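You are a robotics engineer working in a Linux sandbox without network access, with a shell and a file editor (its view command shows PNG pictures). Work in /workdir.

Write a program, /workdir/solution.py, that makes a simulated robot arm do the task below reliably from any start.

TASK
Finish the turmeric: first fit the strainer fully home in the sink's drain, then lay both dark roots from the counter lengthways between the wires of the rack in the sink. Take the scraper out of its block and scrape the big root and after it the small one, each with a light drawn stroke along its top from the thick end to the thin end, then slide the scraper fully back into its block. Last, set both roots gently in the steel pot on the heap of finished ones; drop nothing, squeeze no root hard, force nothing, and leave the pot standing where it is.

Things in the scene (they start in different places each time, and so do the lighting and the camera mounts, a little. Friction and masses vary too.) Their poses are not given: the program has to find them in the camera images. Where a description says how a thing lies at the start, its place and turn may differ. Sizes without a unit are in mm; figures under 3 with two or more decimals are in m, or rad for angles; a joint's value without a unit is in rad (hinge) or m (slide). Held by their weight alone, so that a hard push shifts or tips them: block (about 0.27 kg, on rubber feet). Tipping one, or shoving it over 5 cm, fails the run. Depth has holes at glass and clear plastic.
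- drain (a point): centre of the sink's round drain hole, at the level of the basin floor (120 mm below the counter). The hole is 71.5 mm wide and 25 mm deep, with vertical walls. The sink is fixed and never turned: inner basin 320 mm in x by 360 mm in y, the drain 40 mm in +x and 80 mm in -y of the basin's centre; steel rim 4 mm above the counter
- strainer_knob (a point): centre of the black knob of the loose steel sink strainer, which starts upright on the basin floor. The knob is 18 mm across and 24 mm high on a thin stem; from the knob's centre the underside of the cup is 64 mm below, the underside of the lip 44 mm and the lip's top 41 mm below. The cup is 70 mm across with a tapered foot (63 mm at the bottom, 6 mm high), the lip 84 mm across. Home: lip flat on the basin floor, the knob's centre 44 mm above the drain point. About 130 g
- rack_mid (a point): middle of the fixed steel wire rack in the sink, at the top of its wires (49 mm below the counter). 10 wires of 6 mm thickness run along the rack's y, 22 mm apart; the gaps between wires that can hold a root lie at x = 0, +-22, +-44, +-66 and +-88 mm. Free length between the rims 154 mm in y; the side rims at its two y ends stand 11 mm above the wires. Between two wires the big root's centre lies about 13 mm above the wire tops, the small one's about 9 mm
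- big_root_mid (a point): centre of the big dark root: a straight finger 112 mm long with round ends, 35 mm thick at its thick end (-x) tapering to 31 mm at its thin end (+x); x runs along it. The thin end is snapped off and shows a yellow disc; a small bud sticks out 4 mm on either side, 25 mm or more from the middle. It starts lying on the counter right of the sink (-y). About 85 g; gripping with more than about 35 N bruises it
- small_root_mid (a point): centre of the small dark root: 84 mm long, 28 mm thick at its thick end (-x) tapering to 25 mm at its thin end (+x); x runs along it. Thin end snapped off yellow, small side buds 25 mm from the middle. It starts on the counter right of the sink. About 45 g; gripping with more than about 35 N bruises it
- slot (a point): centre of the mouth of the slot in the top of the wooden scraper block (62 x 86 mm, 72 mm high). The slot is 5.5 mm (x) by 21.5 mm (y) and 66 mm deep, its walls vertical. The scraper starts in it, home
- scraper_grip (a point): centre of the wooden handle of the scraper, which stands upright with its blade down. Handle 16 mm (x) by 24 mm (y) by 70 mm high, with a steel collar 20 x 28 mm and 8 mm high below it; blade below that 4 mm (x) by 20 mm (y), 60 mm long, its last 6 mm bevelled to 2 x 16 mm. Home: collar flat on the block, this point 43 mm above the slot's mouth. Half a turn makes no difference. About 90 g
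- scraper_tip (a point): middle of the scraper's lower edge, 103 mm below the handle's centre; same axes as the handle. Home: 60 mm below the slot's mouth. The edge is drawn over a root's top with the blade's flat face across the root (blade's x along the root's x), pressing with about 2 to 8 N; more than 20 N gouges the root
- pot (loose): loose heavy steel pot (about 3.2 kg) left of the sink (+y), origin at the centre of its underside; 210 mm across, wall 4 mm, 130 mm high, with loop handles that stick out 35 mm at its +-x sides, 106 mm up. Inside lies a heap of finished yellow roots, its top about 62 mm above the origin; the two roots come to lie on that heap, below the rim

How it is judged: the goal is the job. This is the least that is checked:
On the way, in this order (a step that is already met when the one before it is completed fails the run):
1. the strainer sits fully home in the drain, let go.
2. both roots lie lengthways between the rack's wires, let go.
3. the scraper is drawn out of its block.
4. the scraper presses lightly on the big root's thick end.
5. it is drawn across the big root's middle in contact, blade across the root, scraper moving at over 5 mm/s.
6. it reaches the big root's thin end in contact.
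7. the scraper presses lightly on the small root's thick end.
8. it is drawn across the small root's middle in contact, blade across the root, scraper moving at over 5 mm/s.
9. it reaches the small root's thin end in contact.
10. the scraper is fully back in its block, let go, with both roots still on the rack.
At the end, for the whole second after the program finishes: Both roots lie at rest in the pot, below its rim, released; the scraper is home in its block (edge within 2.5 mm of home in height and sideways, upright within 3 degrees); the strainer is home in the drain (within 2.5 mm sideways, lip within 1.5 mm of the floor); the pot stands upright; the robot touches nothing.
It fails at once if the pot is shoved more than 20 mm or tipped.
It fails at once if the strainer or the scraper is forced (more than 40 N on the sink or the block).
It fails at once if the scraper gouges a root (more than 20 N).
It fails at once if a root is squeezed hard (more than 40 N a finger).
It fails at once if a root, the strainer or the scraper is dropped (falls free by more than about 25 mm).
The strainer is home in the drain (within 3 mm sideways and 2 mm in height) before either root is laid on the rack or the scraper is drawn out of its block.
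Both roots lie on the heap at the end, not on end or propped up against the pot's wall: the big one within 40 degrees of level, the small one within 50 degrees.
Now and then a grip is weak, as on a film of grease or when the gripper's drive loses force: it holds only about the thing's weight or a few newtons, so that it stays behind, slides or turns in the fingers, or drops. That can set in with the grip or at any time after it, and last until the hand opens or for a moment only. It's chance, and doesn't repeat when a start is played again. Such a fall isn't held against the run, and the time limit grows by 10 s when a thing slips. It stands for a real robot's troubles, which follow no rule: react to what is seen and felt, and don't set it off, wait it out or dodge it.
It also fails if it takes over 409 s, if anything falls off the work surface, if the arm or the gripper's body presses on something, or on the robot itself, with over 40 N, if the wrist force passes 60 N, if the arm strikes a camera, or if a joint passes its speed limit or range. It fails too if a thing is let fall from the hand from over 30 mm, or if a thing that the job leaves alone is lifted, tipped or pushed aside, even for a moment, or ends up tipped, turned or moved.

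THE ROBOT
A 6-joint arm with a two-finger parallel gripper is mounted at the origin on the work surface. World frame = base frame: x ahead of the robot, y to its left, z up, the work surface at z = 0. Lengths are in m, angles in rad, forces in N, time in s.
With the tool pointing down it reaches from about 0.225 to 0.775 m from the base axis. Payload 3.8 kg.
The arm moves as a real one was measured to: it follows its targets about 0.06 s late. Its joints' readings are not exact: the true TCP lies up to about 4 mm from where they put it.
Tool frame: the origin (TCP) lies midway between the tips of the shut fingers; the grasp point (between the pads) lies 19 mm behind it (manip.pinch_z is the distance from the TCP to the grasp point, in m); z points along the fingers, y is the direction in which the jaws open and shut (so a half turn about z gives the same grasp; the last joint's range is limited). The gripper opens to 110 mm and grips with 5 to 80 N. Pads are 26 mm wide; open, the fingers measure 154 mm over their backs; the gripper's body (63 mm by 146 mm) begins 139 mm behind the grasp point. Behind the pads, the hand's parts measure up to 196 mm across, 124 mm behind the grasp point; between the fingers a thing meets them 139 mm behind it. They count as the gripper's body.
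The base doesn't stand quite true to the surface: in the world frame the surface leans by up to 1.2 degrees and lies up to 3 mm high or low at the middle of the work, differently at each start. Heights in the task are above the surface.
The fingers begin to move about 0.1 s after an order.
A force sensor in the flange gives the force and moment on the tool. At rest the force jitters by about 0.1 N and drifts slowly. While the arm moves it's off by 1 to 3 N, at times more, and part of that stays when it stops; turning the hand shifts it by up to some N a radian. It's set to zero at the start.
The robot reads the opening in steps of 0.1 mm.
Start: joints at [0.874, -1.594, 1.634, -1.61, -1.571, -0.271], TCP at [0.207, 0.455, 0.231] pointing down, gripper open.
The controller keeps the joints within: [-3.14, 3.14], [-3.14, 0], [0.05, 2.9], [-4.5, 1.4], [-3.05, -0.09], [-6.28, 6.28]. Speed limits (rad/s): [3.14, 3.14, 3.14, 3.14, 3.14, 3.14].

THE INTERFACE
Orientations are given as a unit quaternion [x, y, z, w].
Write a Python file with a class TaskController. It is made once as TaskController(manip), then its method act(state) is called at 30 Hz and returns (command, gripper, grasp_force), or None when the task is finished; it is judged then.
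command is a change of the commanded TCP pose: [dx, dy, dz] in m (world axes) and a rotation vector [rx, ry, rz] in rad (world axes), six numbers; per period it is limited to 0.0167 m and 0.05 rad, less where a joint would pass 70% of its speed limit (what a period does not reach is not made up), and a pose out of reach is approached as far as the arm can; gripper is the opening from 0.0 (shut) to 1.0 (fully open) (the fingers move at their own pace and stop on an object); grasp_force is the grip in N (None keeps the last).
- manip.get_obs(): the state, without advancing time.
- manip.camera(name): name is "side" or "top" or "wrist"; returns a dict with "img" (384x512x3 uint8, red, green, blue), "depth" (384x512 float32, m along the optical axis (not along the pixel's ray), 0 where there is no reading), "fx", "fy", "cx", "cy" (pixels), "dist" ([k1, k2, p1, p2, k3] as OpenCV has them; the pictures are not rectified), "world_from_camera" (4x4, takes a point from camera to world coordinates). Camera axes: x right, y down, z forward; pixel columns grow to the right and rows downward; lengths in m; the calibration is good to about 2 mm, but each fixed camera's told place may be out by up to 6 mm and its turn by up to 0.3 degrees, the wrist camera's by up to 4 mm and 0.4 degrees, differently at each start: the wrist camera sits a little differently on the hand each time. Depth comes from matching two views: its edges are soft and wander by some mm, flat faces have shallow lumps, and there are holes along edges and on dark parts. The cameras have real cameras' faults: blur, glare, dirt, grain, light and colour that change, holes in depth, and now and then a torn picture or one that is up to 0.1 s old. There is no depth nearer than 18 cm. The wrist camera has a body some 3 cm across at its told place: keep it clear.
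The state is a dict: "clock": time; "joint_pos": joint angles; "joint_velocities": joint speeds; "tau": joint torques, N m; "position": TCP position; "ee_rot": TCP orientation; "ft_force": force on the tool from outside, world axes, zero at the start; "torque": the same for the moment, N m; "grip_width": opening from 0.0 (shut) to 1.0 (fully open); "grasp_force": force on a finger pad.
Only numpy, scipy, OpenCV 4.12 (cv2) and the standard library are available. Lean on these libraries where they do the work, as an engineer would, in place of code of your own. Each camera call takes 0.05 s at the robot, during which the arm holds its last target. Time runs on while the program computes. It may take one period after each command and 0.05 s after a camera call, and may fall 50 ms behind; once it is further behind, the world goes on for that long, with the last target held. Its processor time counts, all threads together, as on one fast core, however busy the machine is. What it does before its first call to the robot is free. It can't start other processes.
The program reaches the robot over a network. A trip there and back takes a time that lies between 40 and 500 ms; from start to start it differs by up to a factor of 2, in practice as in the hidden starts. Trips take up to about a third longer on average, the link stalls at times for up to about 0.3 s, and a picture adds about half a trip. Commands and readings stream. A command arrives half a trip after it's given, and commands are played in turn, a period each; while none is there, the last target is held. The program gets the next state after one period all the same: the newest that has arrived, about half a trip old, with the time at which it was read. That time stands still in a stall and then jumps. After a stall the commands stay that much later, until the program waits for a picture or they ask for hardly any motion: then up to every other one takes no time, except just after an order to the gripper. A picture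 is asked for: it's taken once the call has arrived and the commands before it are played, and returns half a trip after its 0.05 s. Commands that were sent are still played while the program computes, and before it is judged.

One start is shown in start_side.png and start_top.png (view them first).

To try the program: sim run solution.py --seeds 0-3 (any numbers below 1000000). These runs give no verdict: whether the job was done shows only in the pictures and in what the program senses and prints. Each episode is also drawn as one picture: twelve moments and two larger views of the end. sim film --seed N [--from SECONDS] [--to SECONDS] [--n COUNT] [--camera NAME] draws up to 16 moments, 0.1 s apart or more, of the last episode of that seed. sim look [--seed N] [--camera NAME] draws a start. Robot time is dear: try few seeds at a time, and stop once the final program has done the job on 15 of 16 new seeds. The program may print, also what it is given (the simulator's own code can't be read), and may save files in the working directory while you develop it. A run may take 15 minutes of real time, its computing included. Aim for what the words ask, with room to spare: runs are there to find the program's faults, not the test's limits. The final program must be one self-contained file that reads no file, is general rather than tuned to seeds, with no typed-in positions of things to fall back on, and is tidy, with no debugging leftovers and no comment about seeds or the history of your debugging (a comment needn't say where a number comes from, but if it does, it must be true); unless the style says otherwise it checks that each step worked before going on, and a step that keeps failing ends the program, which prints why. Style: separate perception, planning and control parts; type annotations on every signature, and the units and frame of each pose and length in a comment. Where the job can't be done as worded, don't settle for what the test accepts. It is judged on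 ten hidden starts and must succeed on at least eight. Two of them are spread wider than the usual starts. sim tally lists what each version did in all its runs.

View /workdir/start_side.png

View /workdir/start_top.png

```bash
cd /workdir; ls -la; sim --help; sim run --help; sim film --help; sim look --help; nproc; free -g; python3 -c "import cv2,scipy,numpy,sys;print(cv2.__version__,scipy.__version__,numpy.__version__,sys.version)"; python3 -c "import matplotlib"
```

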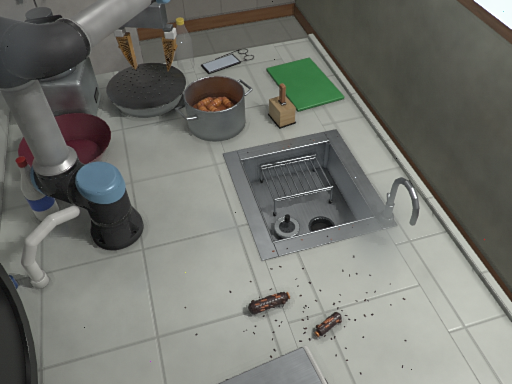

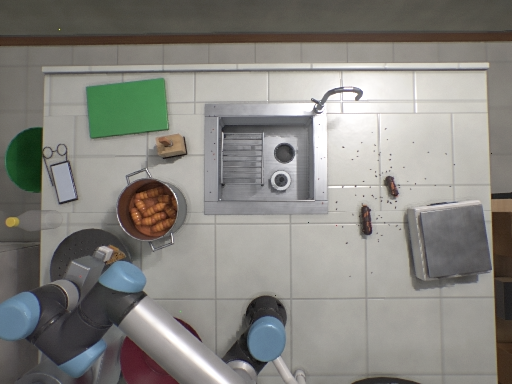

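```text
total 512
drwxr-xr-x  3 agent agent   4096 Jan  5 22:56 .
drwxr-xr-x 23 root  root    4096 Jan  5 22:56 ..
drwxr-xr-x  2 agent agent   4096 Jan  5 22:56 pics
-rw-r--r--  1 agent agent 259770 Jan  1  1970 start_side.png
-rw-r--r--  1 agent agent 249243 Jan  1  1970 start_top.png
usage: sim [-h] {run,look,film,tally} ...

positional arguments:
  {run,look,film,tally}

options:
  -h, --help            show this help message and exit
usage: sim run [-h] [--seeds SEEDS] [--film] program

positional arguments:
  program

options:
  -h, --help     show this help message and exit
  --seeds SEEDS
  --film
usage: sim film [-h] [--seed SEED] [--from START] [--to STOP] [--n N]
                [--camera CAMERA]

options:
  -h, --help       show this help message and exit
  --seed SEED
  --from START
  --to STOP
  --n N
  --camera CAMERA
usage: sim look [-h] [--seed SEED] [--camera CAMERA]

options:
  -h, --help       show this help message and exit
  --seed SEED
  --camera CAMERA
4
               total        used        free      shared  buff/cache   available
Mem:               7           0           6           0           0           7
Swap:              0           0           0
4.12.0 1.16.1 2.3.5 3.13.15 (main, Aug  5 2026, 12:25:43) [GCC 15.3.0]
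Traceback (most recent call last):
  File "<string>", line 1, in <module>
    import matplotlib
ModuleNotFoundError: No module named 'matplotlib'
```

```bash
cd /workdir; for s in 1 2 3 4 5 6 7 8; do sim look --seed $s --camera top; done; sim look --seed 1 --camera wrist; sim look --seed 1; ls pics; sim tally
```

```text
picture: /workdir/pics/look_1.png
picture: /workdir/pics/look_2.png
picture: /workdir/pics/look_3.png
picture: /workdir/pics/look_4.png
picture: /workdir/pics/look_5.png
picture: /workdir/pics/look_6.png
picture: /workdir/pics/look_7.png
picture: /workdir/pics/look_8.png
picture: /workdir/pics/look_9.png
picture: /workdir/pics/look_10.png
look_1.png
look_10.png
look_2.png
look_3.png
look_4.png
look_5.png
look_6.png
look_7.png
look_8.png
look_9.png
no runs yet
```

```bash
cd /workdir; python3 -c "
import cv2,numpy as np
im=[cv2.imread(f'pics/look_{i}.png') for i in range(1,11)]
print([i.shape for i in im])
im=[cv2.resize(i,(512,384)) for i in im[:9]]
cv2.imwrite('/tmp/m.png',np.vstack([np.hstack(im[i*3:i*3+3]) for i in range(3)]))"
```

View /tmp/m.png

```text
[(384, 512, 3), (384, 512, 3), (384, 512, 3), (384, 512, 3), (384, 512, 3), (384, 512, 3), (384, 512, 3), (384, 512, 3), (384, 512, 3), (384, 512, 3)]
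```

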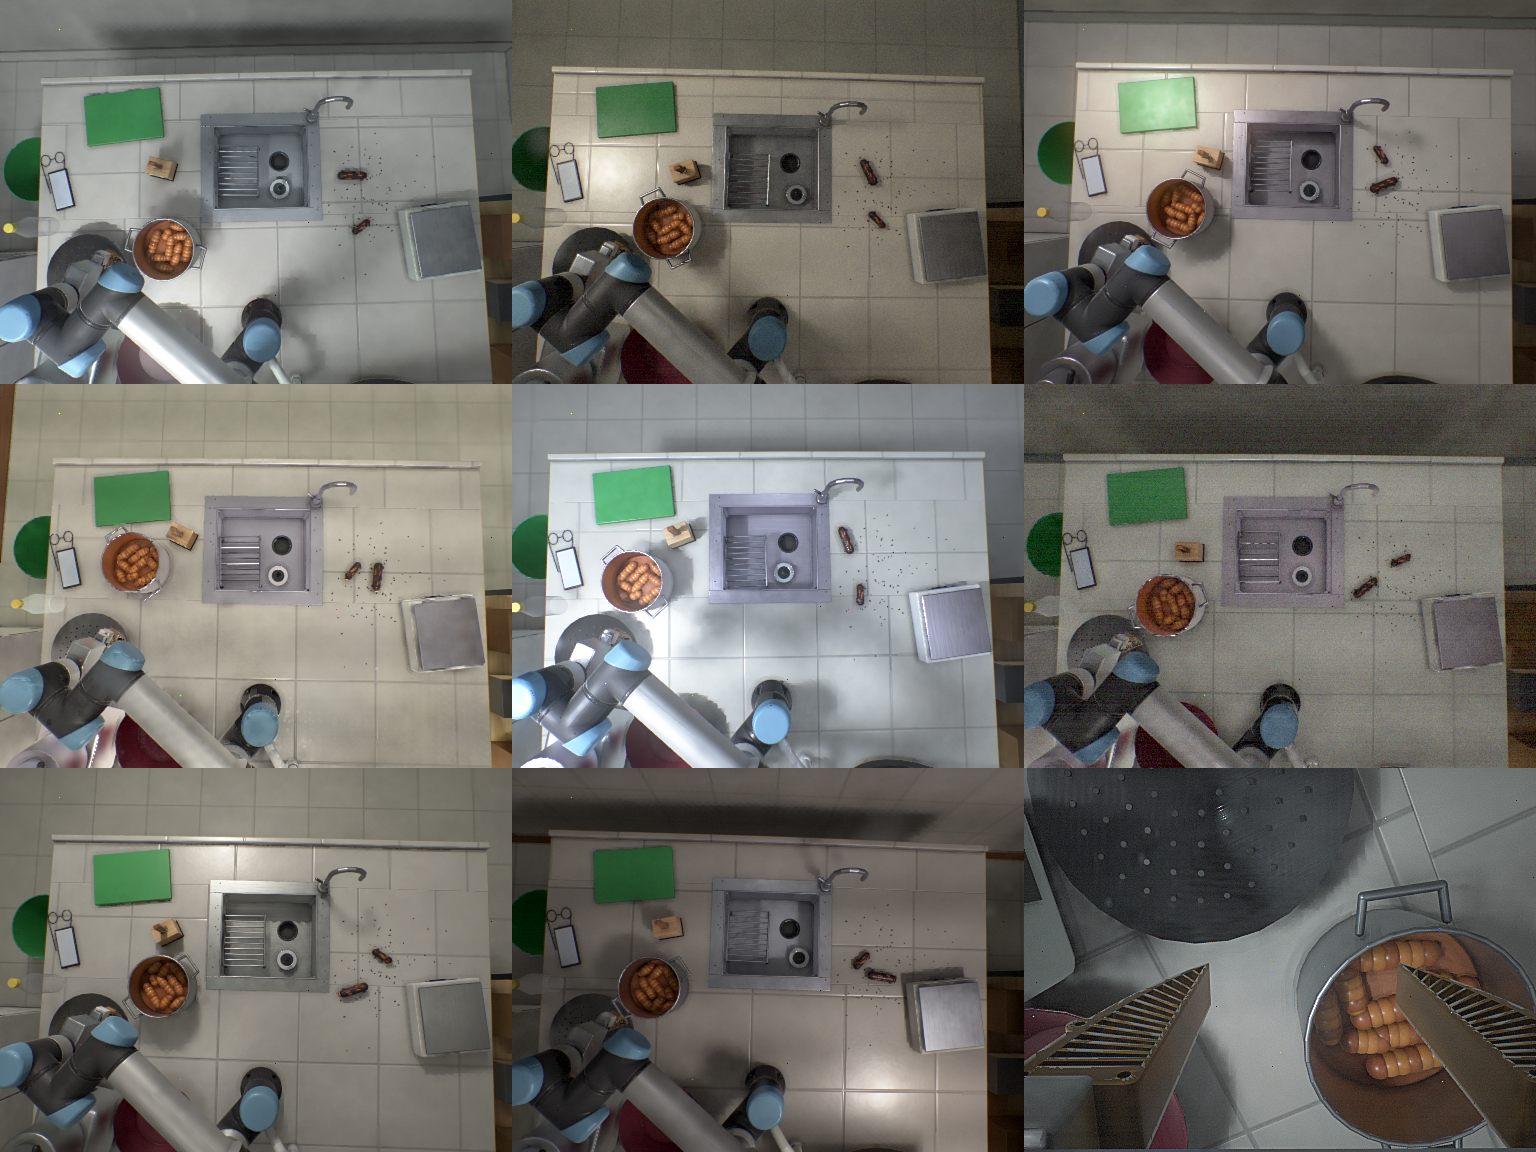

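```bash
cd /workdir; mkdir -p data dev; cat > dev/probe0.py <<'E'
import numpy as np, pickle, time
from scipy.spatial.transform import Rotation as R
class TaskController:
    def __init__(s, m): s.m=m
    def act(s, st):
        np.set_printoptions(precision=4,suppress=True)
        print(st, s.m.pinch_z, [a for a in dir(s.m) if not a.startswith('_')])
        d={n:s.m.camera(n) for n in ('top','side','wrist')}
        for n,c in d.items(): print(n,{k:v for k,v in c.items() if k not in('img','depth')})
        T=np.eye(4);T[:3,:3]=R.from_quat(st['ee_rot']).as_matrix();T[:3,3]=st['position']
        print(T); print(np.linalg.inv(T)@d['wrist']['world_from_camera'])
        pickle.dump(d,open('data/p0.pkl','wb'))
        return None
E
time sim run dev/probe0.py --seeds 0; ls data
```

```text
seed 0: ran (3.04 s)
  peaks (forces smoothed over 0.04 s; joint_speed as a share of its limit): {'wrist_N': 0.03, 'joint_speed': 0.0}
  printed:
    {'clock': 0.0, 'joint_pos': array([ 0.8737, -1.5943,  1.6338, -1.6103, -1.5708, -0.2713]), 'joint_velocities': array([ 0.0005, -0.0003, -0.0009, -0.0011, -0.0009, -0.0005]), 'tau': array([ -0.0455, -24.0557, -24.547 ,  -2.8071,  -0.0287,   0.0019]), 'position': array([0.2065, 0.4553, 0.2311]), 'ee_rot': array([-0.5417,  0.8405, -0.    , -0.    ]), 'ft_force': array([0., 0., 0.]), 'torque': array([-0.    , -0.0005,  0.0003]), 'grasp_force': 0.0, 'grip_width': 1.0002352941176471} 0.0189 ['MotionError', 'camera', 'get_obs', 'pinch_z']
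    top {'fx': 314.25600000000003, 'fy': 313.77600000000007, 'cx': 257.38800000000003, 'cy': 194.5, 'dist': array([-0.0536,  0.0599,  0.0004,  0.0013, -0.0205]), 'world_from_camera': array([[-0.0074, -0.9981,  0.061 ,  0.392 ],
           [-0.9999,  0.0079,  0.0084, -0.0115],
           [-0.0089, -0.061 , -0.9981,  1.1743],
           [ 0.    ,  0.    ,  0.    ,  1.    ]])}
    side {'fx': 484.5333333333333, 'fy': 484.0853333333333, 'cx': 256.108, 'cy': 187.148, 'dist': array([0., 0., 0., 0., 0.]), 'world_from_camera': array([[ 0.9546, -0.2134,  0.2079,  0.1492],
           [-0.2979, -0.6863,  0.6635, -0.9959],
           [ 0.0011, -0.6953, -0.7187,  1.1138],
           [ 0.    ,  0.    ,  0.    ,  1.    ]])}
    wrist {'fx': 391.672, 'fy': 391.672, 'cx': 253.02800000000002, 'cy': 173.652, 'dist': array([0., 0., 0., 0., 0.]), 'world_from_camera': array([[ 0.9108, -0.4022, -0.0928,  0.2203],
           [-0.4128, -0.8875, -0.2048,  0.5289],
           [ 0.    ,  0.2248, -0.9744,  0.4526],
           [ 0.    ,  0.    ,  0.    ,  1.    ]])}
    [[-0.413  -0.9107 -0.      0.2065]
     [-0.9107  0.413  -0.      0.4553]
     [ 0.      0.     -1.      0.2311]
     [ 0.      0.      0.      1.    ]]
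    [[-0.0003  0.9744  0.2248 -0.0727]
     [-1.     -0.0003 -0.0001  0.0178]
     [-0.     -0.2248  0.9744 -0.2215]
     [ 0.      0.      0.      1.    ]]
1 run
p0.pkl

real	0m6.138s
user	0m0.034s
sys	0m0.004s
```

```bash
cd /workdir; cat > dev/vis.py <<'E'
import numpy as np, cv2, pickle
def cloud(c):
    u,v=np.meshgrid(np.arange(512.),np.arange(384.))
    K=np.array([[c['fx'],0,c['cx']],[0,c['fy'],c['cy']],[0,0,1]])
    n=cv2.undistortPoints(np.stack([u,v],-1).reshape(-1,1,2),K,np.array(c['dist'])).reshape(384,512,2)
    p=np.dstack([n,np.ones((384,512))])*c['depth'][...,None]
    T=c['world_from_camera']; P=p@T[:3,:3].T+T[:3,3]; P[c['depth']<=0]=np.nan
    return P
def hcol(z,lo,hi):
    o=cv2.applyColorMap(np.clip((np.nan_to_num(z)-lo)/(hi-lo)*255,0,255).astype(np.uint8),cv2.COLORMAP_TURBO); o[np.isnan(z)]=0; return o
E
python3 -c "
import sys;sys.path.insert(0,'dev')
from vis import *
d=pickle.load(open('data/p0.pkl','rb'))
rows=[]
for n in d:
    P=cloud(d[n]); rows.append(np.hstack([d[n]['img'][...,::-1],hcol(P[...,2],-.15,.25),hcol(P[...,2],-.03,.03)]))
cv2.imwrite('/tmp/m.png',np.vstack(rows))
P=cloud(d['top'])
for n,(u,v) in dict(drain=(285,153),str=(280,181),rack=(242,158),big=(366,220),small=(392,186),block=(170,146),pot=(150,208),tap=(340,90)).items(): print(n,np.nanmedian(P[v-2:v+3,u-2:u+3].reshape(-1,3),0))
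"
```

View /tmp/m.png

```text
drain [ 0.64418308 -0.11704484 -0.12324546]
str [ 0.52430583 -0.09301997 -0.09893769]
rack [ 0.61767473  0.06106961 -0.09428675]
big [ 0.36492023 -0.40892648 -0.00934368]
small [ 0.49258811 -0.5105095  -0.0086725 ]
block [0.65071858 0.32866891 0.00520225]
pot [0.41374925 0.36665571 0.10496406]
tap [ 0.86859714 -0.31963651 -0.0032383 ]
```

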